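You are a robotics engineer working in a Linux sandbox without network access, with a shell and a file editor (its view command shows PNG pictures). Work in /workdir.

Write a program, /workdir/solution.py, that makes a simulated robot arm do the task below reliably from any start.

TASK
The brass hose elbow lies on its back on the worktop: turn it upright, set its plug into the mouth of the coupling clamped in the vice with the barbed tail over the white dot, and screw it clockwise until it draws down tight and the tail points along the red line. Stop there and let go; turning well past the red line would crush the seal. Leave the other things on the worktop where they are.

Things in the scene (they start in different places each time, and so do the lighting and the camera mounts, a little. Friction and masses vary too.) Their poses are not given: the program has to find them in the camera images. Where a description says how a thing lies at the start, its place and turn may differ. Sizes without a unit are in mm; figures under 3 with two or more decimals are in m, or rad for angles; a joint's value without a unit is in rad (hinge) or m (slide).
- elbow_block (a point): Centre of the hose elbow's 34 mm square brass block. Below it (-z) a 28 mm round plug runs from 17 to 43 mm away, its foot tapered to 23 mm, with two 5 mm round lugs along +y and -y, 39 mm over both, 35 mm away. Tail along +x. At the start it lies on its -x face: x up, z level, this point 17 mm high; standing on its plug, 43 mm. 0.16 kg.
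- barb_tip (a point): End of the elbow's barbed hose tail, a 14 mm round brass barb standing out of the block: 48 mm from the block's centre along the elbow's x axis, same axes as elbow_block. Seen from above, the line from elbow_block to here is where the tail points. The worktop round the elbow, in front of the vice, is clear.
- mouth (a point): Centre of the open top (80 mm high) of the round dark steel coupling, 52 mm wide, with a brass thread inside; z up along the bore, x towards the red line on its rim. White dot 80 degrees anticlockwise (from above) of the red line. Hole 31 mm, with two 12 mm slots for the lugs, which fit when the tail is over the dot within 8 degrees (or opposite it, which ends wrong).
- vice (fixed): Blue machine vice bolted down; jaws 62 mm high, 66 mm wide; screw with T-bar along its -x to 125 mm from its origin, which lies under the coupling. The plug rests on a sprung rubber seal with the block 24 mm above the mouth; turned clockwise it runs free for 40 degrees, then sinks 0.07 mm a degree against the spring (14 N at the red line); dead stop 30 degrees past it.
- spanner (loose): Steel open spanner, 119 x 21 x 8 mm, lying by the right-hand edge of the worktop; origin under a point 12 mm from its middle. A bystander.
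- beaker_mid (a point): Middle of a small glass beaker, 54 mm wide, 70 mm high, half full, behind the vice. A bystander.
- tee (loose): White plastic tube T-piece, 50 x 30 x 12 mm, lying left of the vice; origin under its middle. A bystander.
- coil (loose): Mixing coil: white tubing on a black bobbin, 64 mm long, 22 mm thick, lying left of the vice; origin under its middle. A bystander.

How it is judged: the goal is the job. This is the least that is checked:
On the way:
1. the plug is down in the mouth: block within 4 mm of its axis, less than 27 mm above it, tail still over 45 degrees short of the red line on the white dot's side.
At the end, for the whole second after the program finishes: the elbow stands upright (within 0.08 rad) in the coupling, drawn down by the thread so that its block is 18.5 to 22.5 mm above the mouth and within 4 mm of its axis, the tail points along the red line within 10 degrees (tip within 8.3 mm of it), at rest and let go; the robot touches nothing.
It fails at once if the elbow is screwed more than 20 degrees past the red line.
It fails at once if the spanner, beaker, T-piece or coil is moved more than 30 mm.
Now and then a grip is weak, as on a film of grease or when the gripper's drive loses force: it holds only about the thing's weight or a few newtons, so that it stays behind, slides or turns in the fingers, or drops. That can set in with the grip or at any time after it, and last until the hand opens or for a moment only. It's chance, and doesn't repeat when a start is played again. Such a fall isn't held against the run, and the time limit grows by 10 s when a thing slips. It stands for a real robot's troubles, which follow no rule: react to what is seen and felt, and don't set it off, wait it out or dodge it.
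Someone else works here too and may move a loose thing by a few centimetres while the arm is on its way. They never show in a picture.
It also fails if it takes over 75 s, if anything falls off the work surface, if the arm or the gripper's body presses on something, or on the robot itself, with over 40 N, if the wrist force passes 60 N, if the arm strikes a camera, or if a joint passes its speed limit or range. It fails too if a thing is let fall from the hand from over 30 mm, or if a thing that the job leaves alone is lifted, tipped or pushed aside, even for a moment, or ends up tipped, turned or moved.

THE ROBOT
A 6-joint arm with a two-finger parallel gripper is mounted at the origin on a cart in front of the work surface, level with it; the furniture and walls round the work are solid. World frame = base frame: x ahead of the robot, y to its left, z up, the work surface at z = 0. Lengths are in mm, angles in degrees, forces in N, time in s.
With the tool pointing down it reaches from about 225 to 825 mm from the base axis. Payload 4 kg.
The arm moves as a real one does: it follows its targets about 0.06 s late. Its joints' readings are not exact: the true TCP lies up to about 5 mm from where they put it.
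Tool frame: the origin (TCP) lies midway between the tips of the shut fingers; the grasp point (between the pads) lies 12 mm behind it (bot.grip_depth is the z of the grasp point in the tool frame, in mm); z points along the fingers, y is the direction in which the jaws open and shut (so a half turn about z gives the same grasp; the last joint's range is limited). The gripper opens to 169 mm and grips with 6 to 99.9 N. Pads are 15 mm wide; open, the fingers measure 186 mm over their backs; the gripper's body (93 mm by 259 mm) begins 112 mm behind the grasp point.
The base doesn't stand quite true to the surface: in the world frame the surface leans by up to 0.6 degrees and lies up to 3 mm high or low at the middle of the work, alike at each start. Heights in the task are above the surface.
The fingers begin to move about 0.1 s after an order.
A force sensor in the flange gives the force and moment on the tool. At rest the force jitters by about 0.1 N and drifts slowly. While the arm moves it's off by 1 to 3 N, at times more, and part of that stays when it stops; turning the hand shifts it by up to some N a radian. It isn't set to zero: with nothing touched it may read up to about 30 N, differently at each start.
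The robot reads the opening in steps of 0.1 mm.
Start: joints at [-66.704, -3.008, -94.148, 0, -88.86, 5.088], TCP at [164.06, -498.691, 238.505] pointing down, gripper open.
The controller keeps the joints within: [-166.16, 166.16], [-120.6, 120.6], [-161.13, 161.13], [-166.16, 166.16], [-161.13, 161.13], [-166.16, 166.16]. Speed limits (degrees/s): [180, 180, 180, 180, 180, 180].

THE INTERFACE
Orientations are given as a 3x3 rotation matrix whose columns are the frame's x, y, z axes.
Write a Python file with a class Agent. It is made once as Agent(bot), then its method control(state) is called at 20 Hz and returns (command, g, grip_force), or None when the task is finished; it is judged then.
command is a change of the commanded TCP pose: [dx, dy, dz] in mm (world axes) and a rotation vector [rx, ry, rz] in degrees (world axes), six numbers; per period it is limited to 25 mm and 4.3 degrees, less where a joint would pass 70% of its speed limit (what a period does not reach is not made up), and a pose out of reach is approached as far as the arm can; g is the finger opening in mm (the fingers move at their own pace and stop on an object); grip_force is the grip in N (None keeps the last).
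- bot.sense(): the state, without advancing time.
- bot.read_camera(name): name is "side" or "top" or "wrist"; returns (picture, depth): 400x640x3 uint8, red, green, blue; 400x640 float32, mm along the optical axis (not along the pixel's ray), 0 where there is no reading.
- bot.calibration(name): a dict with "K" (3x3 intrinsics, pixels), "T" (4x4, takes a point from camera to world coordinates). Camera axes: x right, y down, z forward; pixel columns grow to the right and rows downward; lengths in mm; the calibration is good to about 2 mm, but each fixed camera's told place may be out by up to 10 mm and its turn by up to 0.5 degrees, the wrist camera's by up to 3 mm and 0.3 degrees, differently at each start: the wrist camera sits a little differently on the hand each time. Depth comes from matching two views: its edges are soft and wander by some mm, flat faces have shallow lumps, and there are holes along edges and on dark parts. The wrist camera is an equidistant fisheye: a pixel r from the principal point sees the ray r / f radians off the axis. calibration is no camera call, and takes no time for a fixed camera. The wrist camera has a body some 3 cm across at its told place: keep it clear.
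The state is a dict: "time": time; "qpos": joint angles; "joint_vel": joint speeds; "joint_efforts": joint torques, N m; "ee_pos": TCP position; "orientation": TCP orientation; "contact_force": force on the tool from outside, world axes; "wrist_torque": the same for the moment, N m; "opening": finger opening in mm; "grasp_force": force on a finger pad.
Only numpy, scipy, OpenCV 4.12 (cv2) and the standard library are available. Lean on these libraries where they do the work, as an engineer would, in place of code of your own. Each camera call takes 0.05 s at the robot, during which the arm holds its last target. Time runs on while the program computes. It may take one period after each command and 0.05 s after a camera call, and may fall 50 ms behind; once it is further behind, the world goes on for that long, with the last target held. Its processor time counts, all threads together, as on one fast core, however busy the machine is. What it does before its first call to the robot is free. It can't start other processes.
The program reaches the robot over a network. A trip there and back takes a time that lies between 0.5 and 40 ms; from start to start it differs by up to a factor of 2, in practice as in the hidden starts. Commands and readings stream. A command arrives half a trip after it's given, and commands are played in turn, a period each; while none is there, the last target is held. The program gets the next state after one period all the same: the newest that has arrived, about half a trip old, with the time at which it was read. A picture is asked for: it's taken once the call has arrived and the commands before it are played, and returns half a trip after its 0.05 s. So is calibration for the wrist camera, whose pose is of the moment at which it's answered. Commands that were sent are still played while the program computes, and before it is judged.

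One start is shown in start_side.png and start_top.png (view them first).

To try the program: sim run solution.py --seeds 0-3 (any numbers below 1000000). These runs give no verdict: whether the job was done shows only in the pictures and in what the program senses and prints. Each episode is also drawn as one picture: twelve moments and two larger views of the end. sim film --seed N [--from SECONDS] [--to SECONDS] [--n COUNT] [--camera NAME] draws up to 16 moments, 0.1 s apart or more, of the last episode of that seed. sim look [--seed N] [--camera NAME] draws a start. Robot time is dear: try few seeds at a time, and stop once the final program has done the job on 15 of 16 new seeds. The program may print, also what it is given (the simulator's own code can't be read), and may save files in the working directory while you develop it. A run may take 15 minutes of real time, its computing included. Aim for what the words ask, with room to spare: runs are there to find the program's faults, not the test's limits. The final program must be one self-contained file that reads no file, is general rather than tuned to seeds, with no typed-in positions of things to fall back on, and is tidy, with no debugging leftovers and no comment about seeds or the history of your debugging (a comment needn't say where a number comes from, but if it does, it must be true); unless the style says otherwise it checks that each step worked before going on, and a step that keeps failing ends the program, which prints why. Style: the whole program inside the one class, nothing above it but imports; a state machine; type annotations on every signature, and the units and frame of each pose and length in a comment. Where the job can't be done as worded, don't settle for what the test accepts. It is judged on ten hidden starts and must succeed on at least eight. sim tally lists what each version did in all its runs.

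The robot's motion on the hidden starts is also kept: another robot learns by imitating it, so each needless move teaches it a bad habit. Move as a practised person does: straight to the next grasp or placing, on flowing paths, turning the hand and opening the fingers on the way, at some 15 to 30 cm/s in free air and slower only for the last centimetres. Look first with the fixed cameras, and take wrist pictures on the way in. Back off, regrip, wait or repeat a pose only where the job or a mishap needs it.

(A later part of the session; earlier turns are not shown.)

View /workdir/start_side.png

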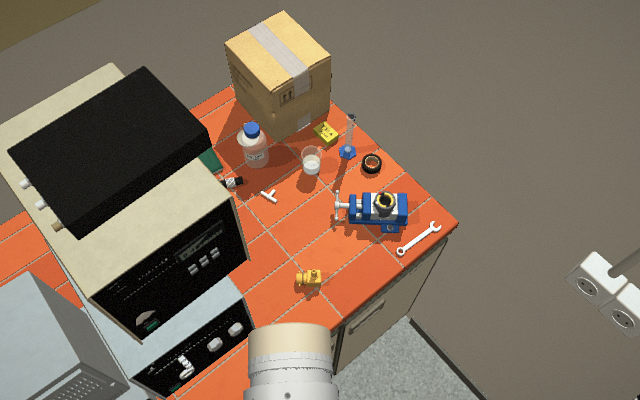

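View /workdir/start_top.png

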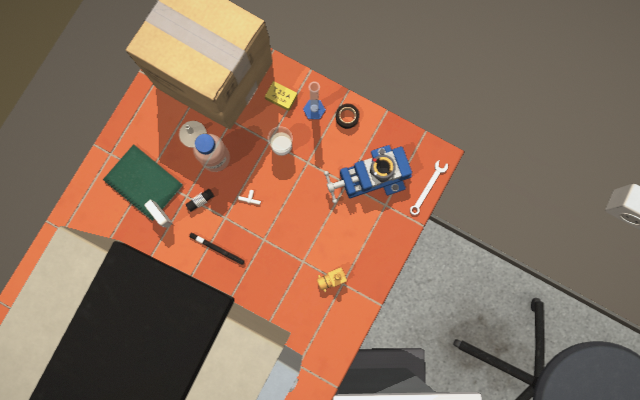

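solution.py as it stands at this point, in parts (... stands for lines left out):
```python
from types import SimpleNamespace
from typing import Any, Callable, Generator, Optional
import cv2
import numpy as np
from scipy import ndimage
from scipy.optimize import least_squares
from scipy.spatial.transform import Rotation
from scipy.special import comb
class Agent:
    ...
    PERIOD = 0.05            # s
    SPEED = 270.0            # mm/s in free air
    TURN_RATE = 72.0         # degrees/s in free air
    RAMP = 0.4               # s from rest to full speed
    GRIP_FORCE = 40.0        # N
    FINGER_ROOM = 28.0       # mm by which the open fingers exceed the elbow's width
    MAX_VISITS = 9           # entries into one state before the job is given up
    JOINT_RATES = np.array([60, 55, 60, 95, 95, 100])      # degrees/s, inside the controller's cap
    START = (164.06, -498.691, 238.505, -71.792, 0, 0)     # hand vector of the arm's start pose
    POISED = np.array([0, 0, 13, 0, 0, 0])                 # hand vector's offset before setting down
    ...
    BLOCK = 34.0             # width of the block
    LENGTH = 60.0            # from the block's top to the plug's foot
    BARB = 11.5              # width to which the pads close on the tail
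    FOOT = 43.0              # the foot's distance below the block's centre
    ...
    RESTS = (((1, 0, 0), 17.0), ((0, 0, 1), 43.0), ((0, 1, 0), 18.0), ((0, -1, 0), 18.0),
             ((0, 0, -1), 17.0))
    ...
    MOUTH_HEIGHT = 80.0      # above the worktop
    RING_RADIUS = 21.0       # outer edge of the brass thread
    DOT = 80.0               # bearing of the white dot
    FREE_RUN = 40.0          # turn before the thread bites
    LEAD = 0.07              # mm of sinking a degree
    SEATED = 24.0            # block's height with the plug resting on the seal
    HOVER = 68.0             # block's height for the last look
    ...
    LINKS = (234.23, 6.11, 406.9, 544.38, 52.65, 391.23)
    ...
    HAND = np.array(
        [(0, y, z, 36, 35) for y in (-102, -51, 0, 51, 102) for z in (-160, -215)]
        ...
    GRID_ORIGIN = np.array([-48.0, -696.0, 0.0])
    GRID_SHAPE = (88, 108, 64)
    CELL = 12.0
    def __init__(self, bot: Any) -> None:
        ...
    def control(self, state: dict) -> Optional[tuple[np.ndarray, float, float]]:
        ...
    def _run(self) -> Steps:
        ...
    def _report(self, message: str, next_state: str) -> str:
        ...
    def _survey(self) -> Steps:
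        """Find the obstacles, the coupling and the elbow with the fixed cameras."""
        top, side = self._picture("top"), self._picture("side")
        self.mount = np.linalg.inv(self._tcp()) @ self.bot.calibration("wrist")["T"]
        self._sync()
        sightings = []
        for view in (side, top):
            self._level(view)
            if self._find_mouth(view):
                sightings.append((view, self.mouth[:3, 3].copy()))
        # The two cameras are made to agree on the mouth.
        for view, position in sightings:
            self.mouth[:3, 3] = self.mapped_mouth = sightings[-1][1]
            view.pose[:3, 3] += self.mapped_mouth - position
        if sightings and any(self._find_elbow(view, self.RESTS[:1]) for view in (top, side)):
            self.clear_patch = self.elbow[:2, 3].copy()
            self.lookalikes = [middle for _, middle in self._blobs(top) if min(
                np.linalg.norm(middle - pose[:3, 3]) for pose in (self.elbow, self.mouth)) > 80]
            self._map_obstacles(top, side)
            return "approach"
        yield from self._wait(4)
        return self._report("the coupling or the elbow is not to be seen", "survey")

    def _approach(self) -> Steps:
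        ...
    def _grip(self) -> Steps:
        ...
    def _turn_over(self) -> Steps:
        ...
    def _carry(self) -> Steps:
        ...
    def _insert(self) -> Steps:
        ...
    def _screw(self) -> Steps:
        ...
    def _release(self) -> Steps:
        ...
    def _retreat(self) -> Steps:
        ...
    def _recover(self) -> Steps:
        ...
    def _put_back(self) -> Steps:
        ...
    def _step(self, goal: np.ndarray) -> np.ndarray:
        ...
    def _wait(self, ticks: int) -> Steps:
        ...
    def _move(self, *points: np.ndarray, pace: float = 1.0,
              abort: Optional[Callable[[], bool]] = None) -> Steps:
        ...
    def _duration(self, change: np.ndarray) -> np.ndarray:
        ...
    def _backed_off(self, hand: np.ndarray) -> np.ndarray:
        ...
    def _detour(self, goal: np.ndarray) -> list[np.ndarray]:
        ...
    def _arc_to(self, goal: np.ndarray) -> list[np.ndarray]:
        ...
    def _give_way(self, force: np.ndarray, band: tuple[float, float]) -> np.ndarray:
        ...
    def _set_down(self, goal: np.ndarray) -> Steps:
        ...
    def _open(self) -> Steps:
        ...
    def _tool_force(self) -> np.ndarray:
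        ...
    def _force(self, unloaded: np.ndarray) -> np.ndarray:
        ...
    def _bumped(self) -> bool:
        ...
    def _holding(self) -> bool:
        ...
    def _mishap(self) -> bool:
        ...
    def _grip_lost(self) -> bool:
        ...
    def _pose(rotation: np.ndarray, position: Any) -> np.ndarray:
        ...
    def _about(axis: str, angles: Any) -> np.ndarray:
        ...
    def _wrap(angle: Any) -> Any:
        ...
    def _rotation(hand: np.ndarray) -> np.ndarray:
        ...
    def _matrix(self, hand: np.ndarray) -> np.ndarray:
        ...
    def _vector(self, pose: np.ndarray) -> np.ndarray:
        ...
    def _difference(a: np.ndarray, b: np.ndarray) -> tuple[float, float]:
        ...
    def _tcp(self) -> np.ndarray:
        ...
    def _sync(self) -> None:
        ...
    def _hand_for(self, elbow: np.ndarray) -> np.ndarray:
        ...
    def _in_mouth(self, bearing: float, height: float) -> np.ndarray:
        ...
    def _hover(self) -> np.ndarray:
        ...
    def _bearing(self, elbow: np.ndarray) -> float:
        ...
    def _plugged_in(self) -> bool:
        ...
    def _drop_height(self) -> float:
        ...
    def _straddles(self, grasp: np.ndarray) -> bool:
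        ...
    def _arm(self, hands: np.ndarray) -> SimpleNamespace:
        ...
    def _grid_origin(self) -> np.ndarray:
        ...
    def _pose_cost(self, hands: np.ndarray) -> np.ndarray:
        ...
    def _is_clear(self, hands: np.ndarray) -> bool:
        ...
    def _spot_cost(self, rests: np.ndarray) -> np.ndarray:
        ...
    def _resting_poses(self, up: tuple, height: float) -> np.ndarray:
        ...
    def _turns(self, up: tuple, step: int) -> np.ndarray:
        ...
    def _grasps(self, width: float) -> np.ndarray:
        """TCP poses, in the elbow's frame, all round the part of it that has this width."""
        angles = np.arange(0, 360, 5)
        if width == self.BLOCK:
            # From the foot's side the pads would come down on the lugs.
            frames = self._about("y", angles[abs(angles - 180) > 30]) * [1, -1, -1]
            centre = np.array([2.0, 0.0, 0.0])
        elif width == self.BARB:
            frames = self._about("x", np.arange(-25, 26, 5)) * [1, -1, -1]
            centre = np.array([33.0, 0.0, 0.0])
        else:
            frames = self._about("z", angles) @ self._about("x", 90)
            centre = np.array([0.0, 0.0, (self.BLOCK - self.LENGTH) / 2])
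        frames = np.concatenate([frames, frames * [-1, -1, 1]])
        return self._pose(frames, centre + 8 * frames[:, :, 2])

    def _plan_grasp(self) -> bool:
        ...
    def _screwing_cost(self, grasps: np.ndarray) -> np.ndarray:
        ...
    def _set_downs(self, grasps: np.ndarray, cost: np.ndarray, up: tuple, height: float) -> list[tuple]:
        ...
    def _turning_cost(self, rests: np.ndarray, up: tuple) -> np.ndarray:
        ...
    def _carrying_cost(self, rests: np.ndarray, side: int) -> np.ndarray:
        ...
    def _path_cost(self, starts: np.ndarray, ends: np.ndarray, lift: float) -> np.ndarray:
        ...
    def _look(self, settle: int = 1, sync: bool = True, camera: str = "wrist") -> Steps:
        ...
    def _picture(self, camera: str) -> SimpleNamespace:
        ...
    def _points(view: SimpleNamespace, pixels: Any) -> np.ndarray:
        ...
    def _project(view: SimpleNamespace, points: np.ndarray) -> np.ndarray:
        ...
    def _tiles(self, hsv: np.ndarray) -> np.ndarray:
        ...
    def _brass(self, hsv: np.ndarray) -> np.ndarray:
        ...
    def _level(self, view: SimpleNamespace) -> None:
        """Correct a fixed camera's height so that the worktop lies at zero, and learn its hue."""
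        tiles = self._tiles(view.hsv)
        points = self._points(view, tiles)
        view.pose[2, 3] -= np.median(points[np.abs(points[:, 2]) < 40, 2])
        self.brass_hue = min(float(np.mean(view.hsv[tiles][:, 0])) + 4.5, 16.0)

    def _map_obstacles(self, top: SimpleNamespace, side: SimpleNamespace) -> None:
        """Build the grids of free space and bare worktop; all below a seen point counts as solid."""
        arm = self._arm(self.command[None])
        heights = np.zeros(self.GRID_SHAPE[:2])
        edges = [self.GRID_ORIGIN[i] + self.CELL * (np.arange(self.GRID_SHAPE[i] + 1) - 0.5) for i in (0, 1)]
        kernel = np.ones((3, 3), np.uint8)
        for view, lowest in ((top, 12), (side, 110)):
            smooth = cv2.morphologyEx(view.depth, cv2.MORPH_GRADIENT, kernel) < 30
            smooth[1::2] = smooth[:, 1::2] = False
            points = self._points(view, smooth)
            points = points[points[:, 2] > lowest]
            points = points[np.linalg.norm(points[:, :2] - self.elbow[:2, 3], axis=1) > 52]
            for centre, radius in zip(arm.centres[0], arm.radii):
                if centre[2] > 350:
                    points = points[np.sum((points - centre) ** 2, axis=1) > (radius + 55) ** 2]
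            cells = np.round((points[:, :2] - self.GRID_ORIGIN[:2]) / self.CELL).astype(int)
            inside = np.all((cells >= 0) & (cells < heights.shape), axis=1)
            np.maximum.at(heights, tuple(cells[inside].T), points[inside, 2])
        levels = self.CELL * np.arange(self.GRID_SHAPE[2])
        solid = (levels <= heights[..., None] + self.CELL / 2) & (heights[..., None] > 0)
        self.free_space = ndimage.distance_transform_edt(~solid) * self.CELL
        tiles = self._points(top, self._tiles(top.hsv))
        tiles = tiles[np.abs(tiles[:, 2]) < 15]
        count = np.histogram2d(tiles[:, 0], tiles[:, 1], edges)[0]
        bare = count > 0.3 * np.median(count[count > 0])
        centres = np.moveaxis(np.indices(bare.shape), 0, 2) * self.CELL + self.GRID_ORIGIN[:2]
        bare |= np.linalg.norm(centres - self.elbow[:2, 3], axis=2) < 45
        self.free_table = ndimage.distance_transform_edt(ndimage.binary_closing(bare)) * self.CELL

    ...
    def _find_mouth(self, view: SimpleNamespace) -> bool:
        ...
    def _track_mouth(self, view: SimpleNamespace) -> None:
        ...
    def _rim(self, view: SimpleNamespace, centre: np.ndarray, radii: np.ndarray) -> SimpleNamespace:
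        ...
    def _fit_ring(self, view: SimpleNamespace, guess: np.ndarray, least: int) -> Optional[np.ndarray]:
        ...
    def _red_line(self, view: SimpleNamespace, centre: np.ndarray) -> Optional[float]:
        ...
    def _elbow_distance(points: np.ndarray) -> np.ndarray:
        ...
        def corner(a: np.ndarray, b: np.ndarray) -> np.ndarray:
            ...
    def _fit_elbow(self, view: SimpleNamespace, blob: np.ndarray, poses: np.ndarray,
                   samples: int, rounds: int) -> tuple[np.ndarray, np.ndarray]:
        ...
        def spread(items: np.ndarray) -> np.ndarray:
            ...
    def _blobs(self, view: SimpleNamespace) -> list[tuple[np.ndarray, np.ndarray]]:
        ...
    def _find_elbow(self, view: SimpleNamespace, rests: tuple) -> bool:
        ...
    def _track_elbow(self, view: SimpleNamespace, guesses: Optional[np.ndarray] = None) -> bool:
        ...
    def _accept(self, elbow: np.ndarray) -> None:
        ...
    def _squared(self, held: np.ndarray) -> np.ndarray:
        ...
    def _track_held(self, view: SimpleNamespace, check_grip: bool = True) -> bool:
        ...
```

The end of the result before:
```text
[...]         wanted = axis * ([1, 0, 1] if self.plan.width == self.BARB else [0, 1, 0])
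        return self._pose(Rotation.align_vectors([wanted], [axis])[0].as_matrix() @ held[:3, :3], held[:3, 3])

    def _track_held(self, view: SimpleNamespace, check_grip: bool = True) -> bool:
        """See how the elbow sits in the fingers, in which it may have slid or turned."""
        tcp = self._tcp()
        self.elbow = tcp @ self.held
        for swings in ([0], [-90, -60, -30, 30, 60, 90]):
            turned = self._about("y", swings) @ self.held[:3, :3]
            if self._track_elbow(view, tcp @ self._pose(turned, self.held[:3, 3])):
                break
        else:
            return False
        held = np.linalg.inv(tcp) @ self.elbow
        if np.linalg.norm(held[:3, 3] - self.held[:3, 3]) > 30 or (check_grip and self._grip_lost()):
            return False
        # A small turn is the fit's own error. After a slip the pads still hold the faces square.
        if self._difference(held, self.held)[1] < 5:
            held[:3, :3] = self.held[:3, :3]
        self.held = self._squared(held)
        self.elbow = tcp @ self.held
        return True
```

```bash
cd /workdir && grep -n "_map_obstacles(self" solution.py; sed -n '/def _map_obstacles/,/def _find_mouth/p' solution.py; cp $(sim film --seed 2004 --from 7.0 --to 8.4 --n 4 --camera wrist | tail -1 | awk '{print $NF}') a.png; cat dev.py; ls
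```

View /workdir/a.png

```text
806:    def _map_obstacles(self, top: SimpleNamespace, side: SimpleNamespace) -> None:
    def _map_obstacles(self, top: SimpleNamespace, side: SimpleNamespace) -> None:
        """Build the grids of free space and bare worktop; all below a seen point counts as solid."""
        arm = self._arm(self.command[None])
        heights = np.zeros(self.GRID_SHAPE[:2])
        edges = [self.GRID_ORIGIN[i] + self.CELL * (np.arange(self.GRID_SHAPE[i] + 1) - 0.5) for i in (0, 1)]
        kernel = np.ones((3, 3), np.uint8)
        for view, lowest in ((top, 12), (side, 110)):
            smooth = cv2.morphologyEx(view.depth, cv2.MORPH_GRADIENT, kernel) < 30
            smooth[1::2] = smooth[:, 1::2] = False
            points = self._points(view, smooth)
            points = points[points[:, 2] > lowest]
            points = points[np.linalg.norm(points[:, :2] - self.elbow[:2, 3], axis=1) > 52]
            for centre, radius in zip(arm.centres[0], arm.radii):
                if centre[2] > 350:
                    points = points[np.sum((points - centre) ** 2, axis=1) > (radius + 55) ** 2]
            cells = np.round((points[:, :2] - self.GRID_ORIGIN[:2]) / self.CELL).astype(int)
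            inside = np.all((cells >= 0) & (cells < heights.shape), axis=1)
            np.maximum.at(heights, tuple(cells[inside].T), points[inside, 2])
        levels = self.CELL * np.arange(self.GRID_SHAPE[2])
        solid = (levels <= heights[..., None] + self.CELL / 2) & (heights[..., None] > 0)
        self.free_space = ndimage.distance_transform_edt(~solid) * self.CELL
        tiles = self._points(top, self._tiles(top.hsv))
        tiles = tiles[np.abs(tiles[:, 2]) < 15]
        count = np.histogram2d(tiles[:, 0], tiles[:, 1], edges)[0]
        bare = count > 0.3 * np.median(count[count > 0])
        centres = np.moveaxis(np.indices(bare.shape), 0, 2) * self.CELL + self.GRID_ORIGIN[:2]
        bare |= np.linalg.norm(centres - self.elbow[:2, 3], axis=2) < 45
        self.free_table = ndimage.distance_transform_edt(ndimage.binary_closing(bare)) * self.CELL

    # ------------------------------------------------------------------ seeing the coupling

    def _find_mouth(self, view: SimpleNamespace) -> bool:
# builds dbg.py = solution + logging subclass
src=open('solution.py').read()
open('dbg.py','w').write(src+'''
import pickle,os,time
Base=Agent
class Agent(Base):
    def __init__(s,bot):
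        super().__init__(bot);s.log=[];s.pics=[];s.cur='';s.tag=None;s.events=[]
        np.set_printoptions(precision=1,suppress=True,linewidth=200)
        for n in 'survey approach grip turn_over carry insert screw release retreat recover put_back'.split():
            def w(f=getattr(s,'_'+n),n=n):
                s.cur=n;print(f"[{s.state['time']:.2f} {n}]",end=' ');s.dump();return f()
            setattr(s,'_'+n,w)
    def dump(s): pass
    def save(s):
        pickle.dump((s.log,s.pics),open(f'data/{s.tag}.pkl','wb'))
    def _picture(s,c):
        v=super()._picture(c)
        if s.tag is None: s.tag='r%d_%d'%(abs(v.pose[0,3])*10,abs(v.pose[1,3])*10);print('tag',s.tag)
        s.pics.append(dict(cam=c,image=v.image,depth=v.depth,k=v.k,pose=v.pose.copy(),st=s.state,cur=s.cur,elbow=s.elbow.copy(),mouth=s.mouth.copy(),held=s.held.copy(),hue=s.brass_hue))
        pickle.dump(s.pics[-1],open(f'data/{s.tag}_{len(s.pics):02d}.pic','wb'))
        return v
    def _fit_elbow(s,v,b,p,n,r):
        P,sh=super()._fit_elbow(v,b,p,n,r)
        if n>50 and (v.fisheye or sh.max()>.86):
            E=P[sh.argmax()];H=np.linalg.inv(s._tcp())@E
            print('\\n  fit %.2f'%sh.max(),E[:3,3],'up',E[2,:3]*57.3,'hand',H[:3,3],'brg %.1f'%s._bearing(E),'dm',E[:3,3]-s.mouth[:3,3],end=' ')
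        return P,sh
    def _fit_ring(s,v,g,l):
        r=super()._fit_ring(v,g,l);print(' | ring',r,end=' ');return r
    def _plan_grasp(s):
        t=time.process_time();r=super()._plan_grasp()
        if r:
            g=s._vector(s.elbow@s.plan.grasp);print('\\n  plan %.2fs'%(time.process_time()-t),s.plan.width,g,s._pose_cost(g[None]),end=' ')
            G=[s.plan.rest] if s.plan.rest is not None else [s._in_mouth(b,24) for b in(80,40,0)]
            h=s._vector(np.array(G)@s.plan.grasp);print(h[0],s._pose_cost(h),end=' ')
        return r
    def control(s,st):
        r=super().control(st)
        s.log.append((s.cur,st,s.command.copy()))
        with open(f'data/{s.tag}.log','ab' if len(s.log)>1 else 'wb') as f: pickle.dump(s.log[-1],f)
        return r
''')
a.png
arm.py
b.png
clear.py
data
dbg.py
dbg2.py
dev.py
df.py
df2.py
ends.py
f.txt
fl.txt
inj.py
kin.py
lg.py
lib.py
looks.txt
looks2.txt
o.txt
ov.py
pics
probe.py
probe2.py
scan.py
sh.py
solution.py
start_side.png
start_top.png
v.py
v2.py
wd.py
yw.py
z.py
```

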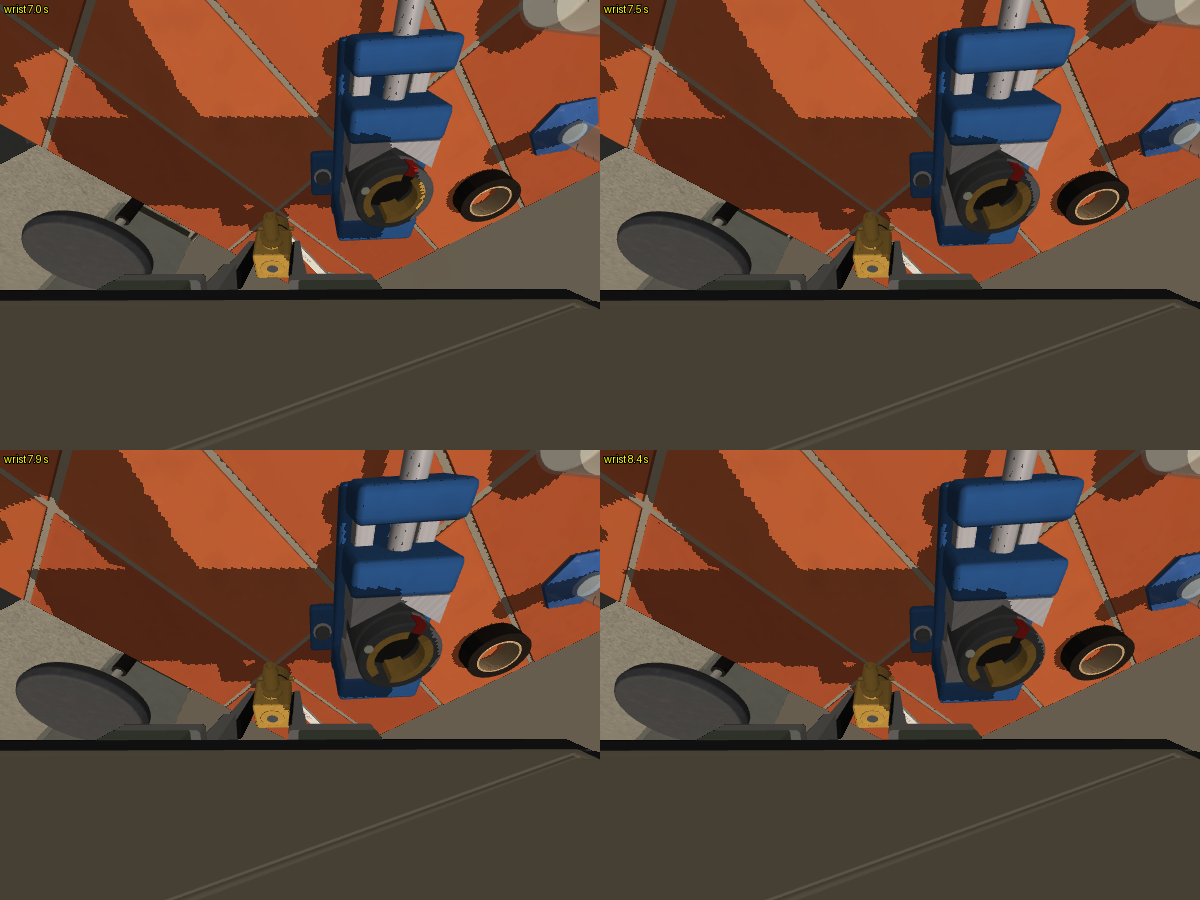

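```bash
cd /workdir && ls data/*_01.pic | wc -l; ls pics | head; ls pics | wc -l; cat scan.py | head -60; cat > sp.py <<'E'
import pickle,glob,cv2,numpy as np
T=[]
for f in sorted(glob.glob('data/*_01.pic'))[:12]:
    p=pickle.load(open(f,'rb'));im=p['image'];hsv=cv2.cvtColor(im,cv2.COLOR_RGB2HSV)
    t=(hsv[...,0]>3)&(hsv[...,0]<15)&(hsv[...,1]>115)
    o=cv2.morphologyEx((~t).astype('u1'),cv2.MORPH_OPEN,np.ones((3,3),'u1'))
    v=im[...,::-1].copy();m=np.zeros_like(v);m[~t]=(120,120,120);m[o>0]=255
    T.append(np.hstack([v[40:340,200:520],m[40:340,200:520]]))
cv2.imwrite('a.png',np.vstack([np.hstack(T[i:i+3]) for i in range(0,12,3)]))
E
python3 sp.py
```

View /workdir/a.png

```text
19
film_14_1.png
film_14_2.png
film_14_3.png
film_14_4.png
film_14_5.png
film_14_6.png
film_18_20.png
film_18_24.png
film_18_4.png
film_18_56.png
182
from lib import *
import glob
for fn in sorted(glob.glob('data/r*.log')):
    f=open(fn,'rb');L=[]
    while 1:
        try:L.append(pickle.load(f))
        except EOFError:break
    w=[(round(s['time'],2),c[:4],round(s['grasp_force'],1)) for c,s,_ in L if c in('turn_over','carry','insert','screw') and s['grasp_force']<32]
    if w:print(fn,len(w),w[:3],w[-1])
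```

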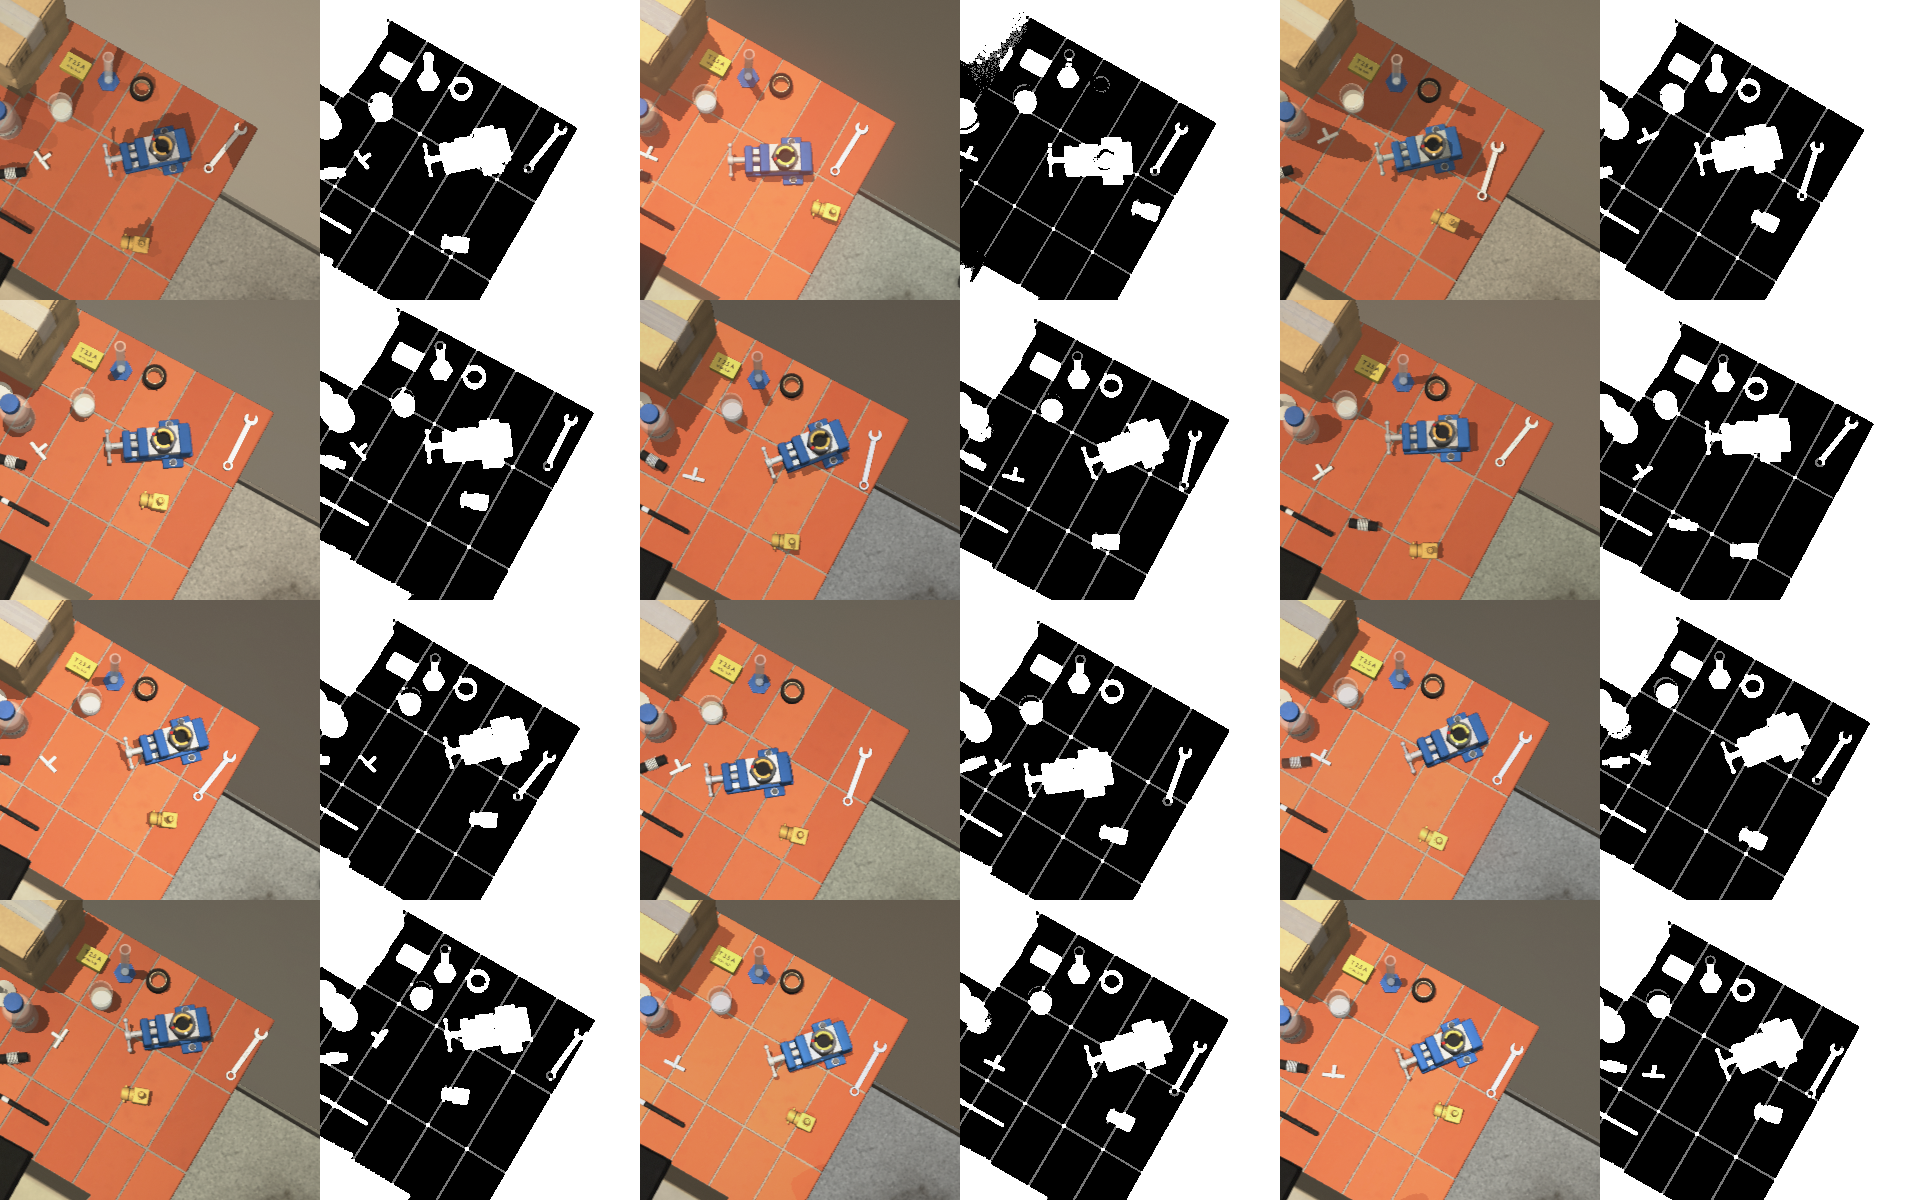

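```bash
cd /workdir && cp solution.py old19.py && python3 - <<'E'
s=open('solution.py').read()
a=s.index("        tiles = self._points(top, self._tiles(top.hsv))\n        tiles = tiles[np.abs(tiles[:, 2]) < 15]")
b=s.index("    # ------------------------------------------------------------------ seeing the coupling")
s=s[:a]+'''
    def _map_bare_worktop(self, top: SimpleNamespace) -> None:
        """Build the grid of distances to the worktop's edge or the nearest thing on it, however flat."""
        heights = top.rays @ top.pose[2, :3] * top.depth + top.pose[2, 3]          # mm, world
        covered = (~self._tiles(top.hsv) | ((top.depth > 0) & (heights > 30))).astype(np.uint8)
        pixel = np.linalg.norm(self.elbow[:3, 3] - top.pose[:3, 3]) / top.k[0, 0]   # mm
        column, row = self._project(top, self.elbow[:3, 3])
        cv2.circle(covered, (int(column), int(row)), int(52 / pixel), 0, cv2.FILLED)
        # Grout lines are too thin to count as things, and their crossings too small.
        thick = cv2.morphologyEx(covered, cv2.MORPH_OPEN, np.ones((3, 3), np.uint8))
        _, labels, stats, _ = cv2.connectedComponentsWithStats(thick)
        bulk = thick * (stats[labels, cv2.CC_STAT_AREA] > 45)
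        things = covered * cv2.dilate(bulk, np.ones((13, 13), np.uint8))
        room = cv2.distanceTransform(1 - things, cv2.DIST_L2, 5) * float(pixel)
        cells = np.moveaxis(np.indices((*self.GRID_SHAPE[:2], 1))[..., 0], 0, 2)
        pixels = self._project(top, cells * self.CELL + self.GRID_ORIGIN)
        self.free_table = cv2.remap(room, pixels, None, cv2.INTER_LINEAR)

'''+s[b:]
s=s.replace('''"""Build the grids of free space and bare worktop; all below a seen point counts as solid."""''','''"""Build the grid of free space; all below a seen point counts as solid."""''')
s=s.replace("        edges = [self.GRID_ORIGIN[i] + self.CELL * (np.arange(self.GRID_SHAPE[i] + 1) - 0.5) for i in (0, 1)]\n","")
s=s.replace("            self._map_obstacles(top, side)\n","            self._map_obstacles(top, side)\n            self._map_bare_worktop(top)\n")
s=s.replace('''        angles = np.arange(0, 360, 5)
        if width == self.BLOCK:
            # From the foot's side the pads would come down on the lugs.
            frames = self._about("y", angles[abs(angles - 180) > 30]) * [1, -1, -1]
            centre = np.array([2.0, 0.0, 0.0])
''','''        angles = np.arange(0, 360, 5)
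        reach = np.array([8.0, 8.0, 8.0])                    # mm of fingertip beyond the centre
        if width == self.BLOCK:
            # From the foot's side the pads would come down on the lugs.
            frames = self._about("y", angles[abs(angles - 180) > 30]) * [1, -1, -1]
            centre = np.array([2.0, 0.0, 0.0])
            reach[0] = 4.0                                   # on its back: stay above flat things
''')
s=s.replace("centre + 8 * frames[:, :, 2])","centre + reach * frames[:, :, 2])")
open('solution.py','w').write(s)
E
cat > sp2.py <<'E'
import pickle,glob,cv2,numpy as np,importlib,time
np.set_printoptions(precision=0,suppress=True,linewidth=200)
import solution,old19
class Bot:
    def __init__(s,tag):
        s.p={p['cam']:p for p in [pickle.load(open(f'{tag}_0{i}.pic','rb')) for i in (3,2,1)]}
    def read_camera(s,c):return s.p[c]['image'],s.p[c]['depth']
    def sense(s):return s.p['top']['st']
    def calibration(s,c):return dict(K=s.p[c]['k'],T=s.p[c]['pose'].copy())
T=[];rng=np.random.default_rng(0)
for f in sorted(glob.glob('data/*_01.pic')):
    R=[]
    for M in (old19,solution):
        b=Bot(f[:-7]);A=M.Agent(b);A.state=b.sense();t=time.process_time()
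        try:next(A._survey())
        except StopIteration:pass
        R.append((A,time.process_time()-t))
    O,A=R[0][0],R[1][0];top=A._picture('top');A._level(top);im=top.image[...,::-1].copy()
    for c in np.argwhere(A.free_table>45):
        u=A._project(top,np.array([*(c*12+A.GRID_ORIGIN[:2]),0]));cv2.circle(im,(int(u[0]),int(u[1])),1,(0,160,0),-1)
    E0=A.elbow.copy();out=[]
    for k in range(7):
        d=np.zeros(3);an=rng.uniform(0,6.28)
        if k:d[:2]=35*np.array([np.cos(an),np.sin(an)])
        row=[]
        for X,col in((O,(0,0,0)),(A,(255,0,0))):
            X.elbow=E0.copy();X.elbow[:3,3]+=d
            ok=X._plan_grasp()
            if ok:
                r=X.plan.rest;u=A._project(top,r[:3,3]*[1,1,0]);cv2.circle(im,(int(u[0]),int(u[1])),5 if X is O else 3,col,1 if X is O else -1)
                h=X._vector(np.array([X.elbow,r])@X.plan.grasp)
                row.append('%s%.1f'%('' if r[2,2]>.9 else 'L',X._pose_cost(h).sum()))
            else:row.append('X')
        out.append('/'.join(row))
    print(f,'%.2f %.2f'%(R[0][1],R[1][1]),out)
    T.append(im[60:360,200:520])
T+=[T[0]*0]*(20-len(T))
cv2.imwrite('a.png',np.vstack([np.hstack(T[i:i+5]) for i in range(0,20,5)]))
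E
python3 sp2.py
```

View /workdir/a.png

```text
data/r3508_1806_01.pic 0.21 0.20 ['0.0/0.0', '0.0/0.0', '0.0/0.0', '0.0/0.0', '0.0/0.1', '0.0/0.0', '0.0/0.1']
data/r3543_2073_01.pic 0.32 0.35 ['0.0/0.2', '0.0/0.0', '0.0/0.0', '0.1/0.0', '0.0/0.0', '0.0/0.0', '0.0/0.0']
data/r3583_1996_01.pic 0.22 0.21 ['0.0/0.0', '0.0/0.0', '0.0/0.0', '0.0/0.0', '0.0/0.0', '0.0/0.0', '0.0/0.0']
data/r3595_1876_01.pic 0.22 0.22 ['0.0/0.0', '0.1/0.2', '0.2/0.0', '0.2/0.0', '0.2/0.0', '0.0/0.0', '0.0/0.0']
data/r3606_1855_01.pic 0.22 0.23 ['0.0/0.0', '0.0/0.0', '0.0/0.0', '0.0/0.0', '0.0/0.0', '0.0/0.0', '0.0/0.0']
data/r3617_2084_01.pic 0.22 0.22 ['0.0/0.0', '0.0/0.0', '0.0/0.0', '0.0/0.0', '0.0/0.0', '0.0/0.0', '0.0/0.0']
data/r3635_2185_01.pic 0.21 0.21 ['0.0/0.2', '0.1/0.1', '0.1/0.0', '0.0/0.1', '0.0/0.0', '0.0/0.0', '0.2/0.0']
data/r3644_2095_01.pic 0.20 0.20 ['0.1/0.0', '0.1/0.0', '0.1/0.0', '0.1/0.0', '0.1/0.0', '0.1/0.0', '0.1/0.0']
data/r3654_2016_01.pic 0.20 0.20 ['0.0/0.0', '0.0/0.0', '0.0/0.0', '0.0/0.0', '0.0/0.0', '0.0/0.0', '0.0/0.0']
data/r3661_1950_01.pic 0.19 0.20 ['0.7/0.6', '0.6/0.6', '0.0/0.0', '4.8/4.4', '0.6/0.8', '0.0/0.0', '0.6/0.2']
data/r3679_1964_01.pic 0.20 0.20 ['0.0/0.0', '0.0/0.0', '0.0/0.0', '0.0/0.0', '0.0/0.0', '0.0/0.0', '0.0/0.0']
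data/r3701_1962_01.pic 0.20 0.20 ['0.0/0.0', '0.0/0.0', '0.0/0.0', '0.1/0.1', '0.0/0.0', '0.0/0.0', '0.0/0.2']
data/r3739_2258_01.pic 0.22 0.22 ['0.1/0.3', '0.0/0.0', '0.1/0.0', '0.0/0.1', '0.0/0.0', '0.0/0.0', '0.0/0.1']
data/r3873_1995_01.pic 0.32 0.34 ['0.0/0.0', '0.0/0.0', '0.0/0.0', '0.0/0.0', '0.0/0.0', '0.0/0.0', '0.0/0.0']
data/r3918_2138_01.pic 0.21 0.22 ['0.0/0.0', '0.0/0.0', '0.0/0.0', '0.0/0.0', '0.0/0.0', '0.0/0.0', '0.0/0.0']
data/r3925_1918_01.pic 0.33 0.35 ['0.0/0.0', '0.0/0.0', '0.0/0.0', '0.1/0.1', '0.0/0.0', '0.0/0.0', '0.0/0.2']
data/r3929_2015_01.pic 0.22 0.22 ['0.0/0.0', '0.0/0.0', '0.0/0.0', '0.0/0.0', '0.0/0.0', '0.0/0.0', '0.0/0.0']
data/r3933_1886_01.pic 0.21 0.21 ['0.0/0.0', '0.0/0.0', '0.0/0.0', '0.0/0.0', '0.0/0.0', '0.0/0.0', '0.0/0.0']
data/r3974_2185_01.pic 0.21 0.21 ['0.0/0.0', '0.0/0.0', '0.0/0.0', '0.0/0.0', '0.0/0.0', '0.0/0.0', '0.1/0.1']
```

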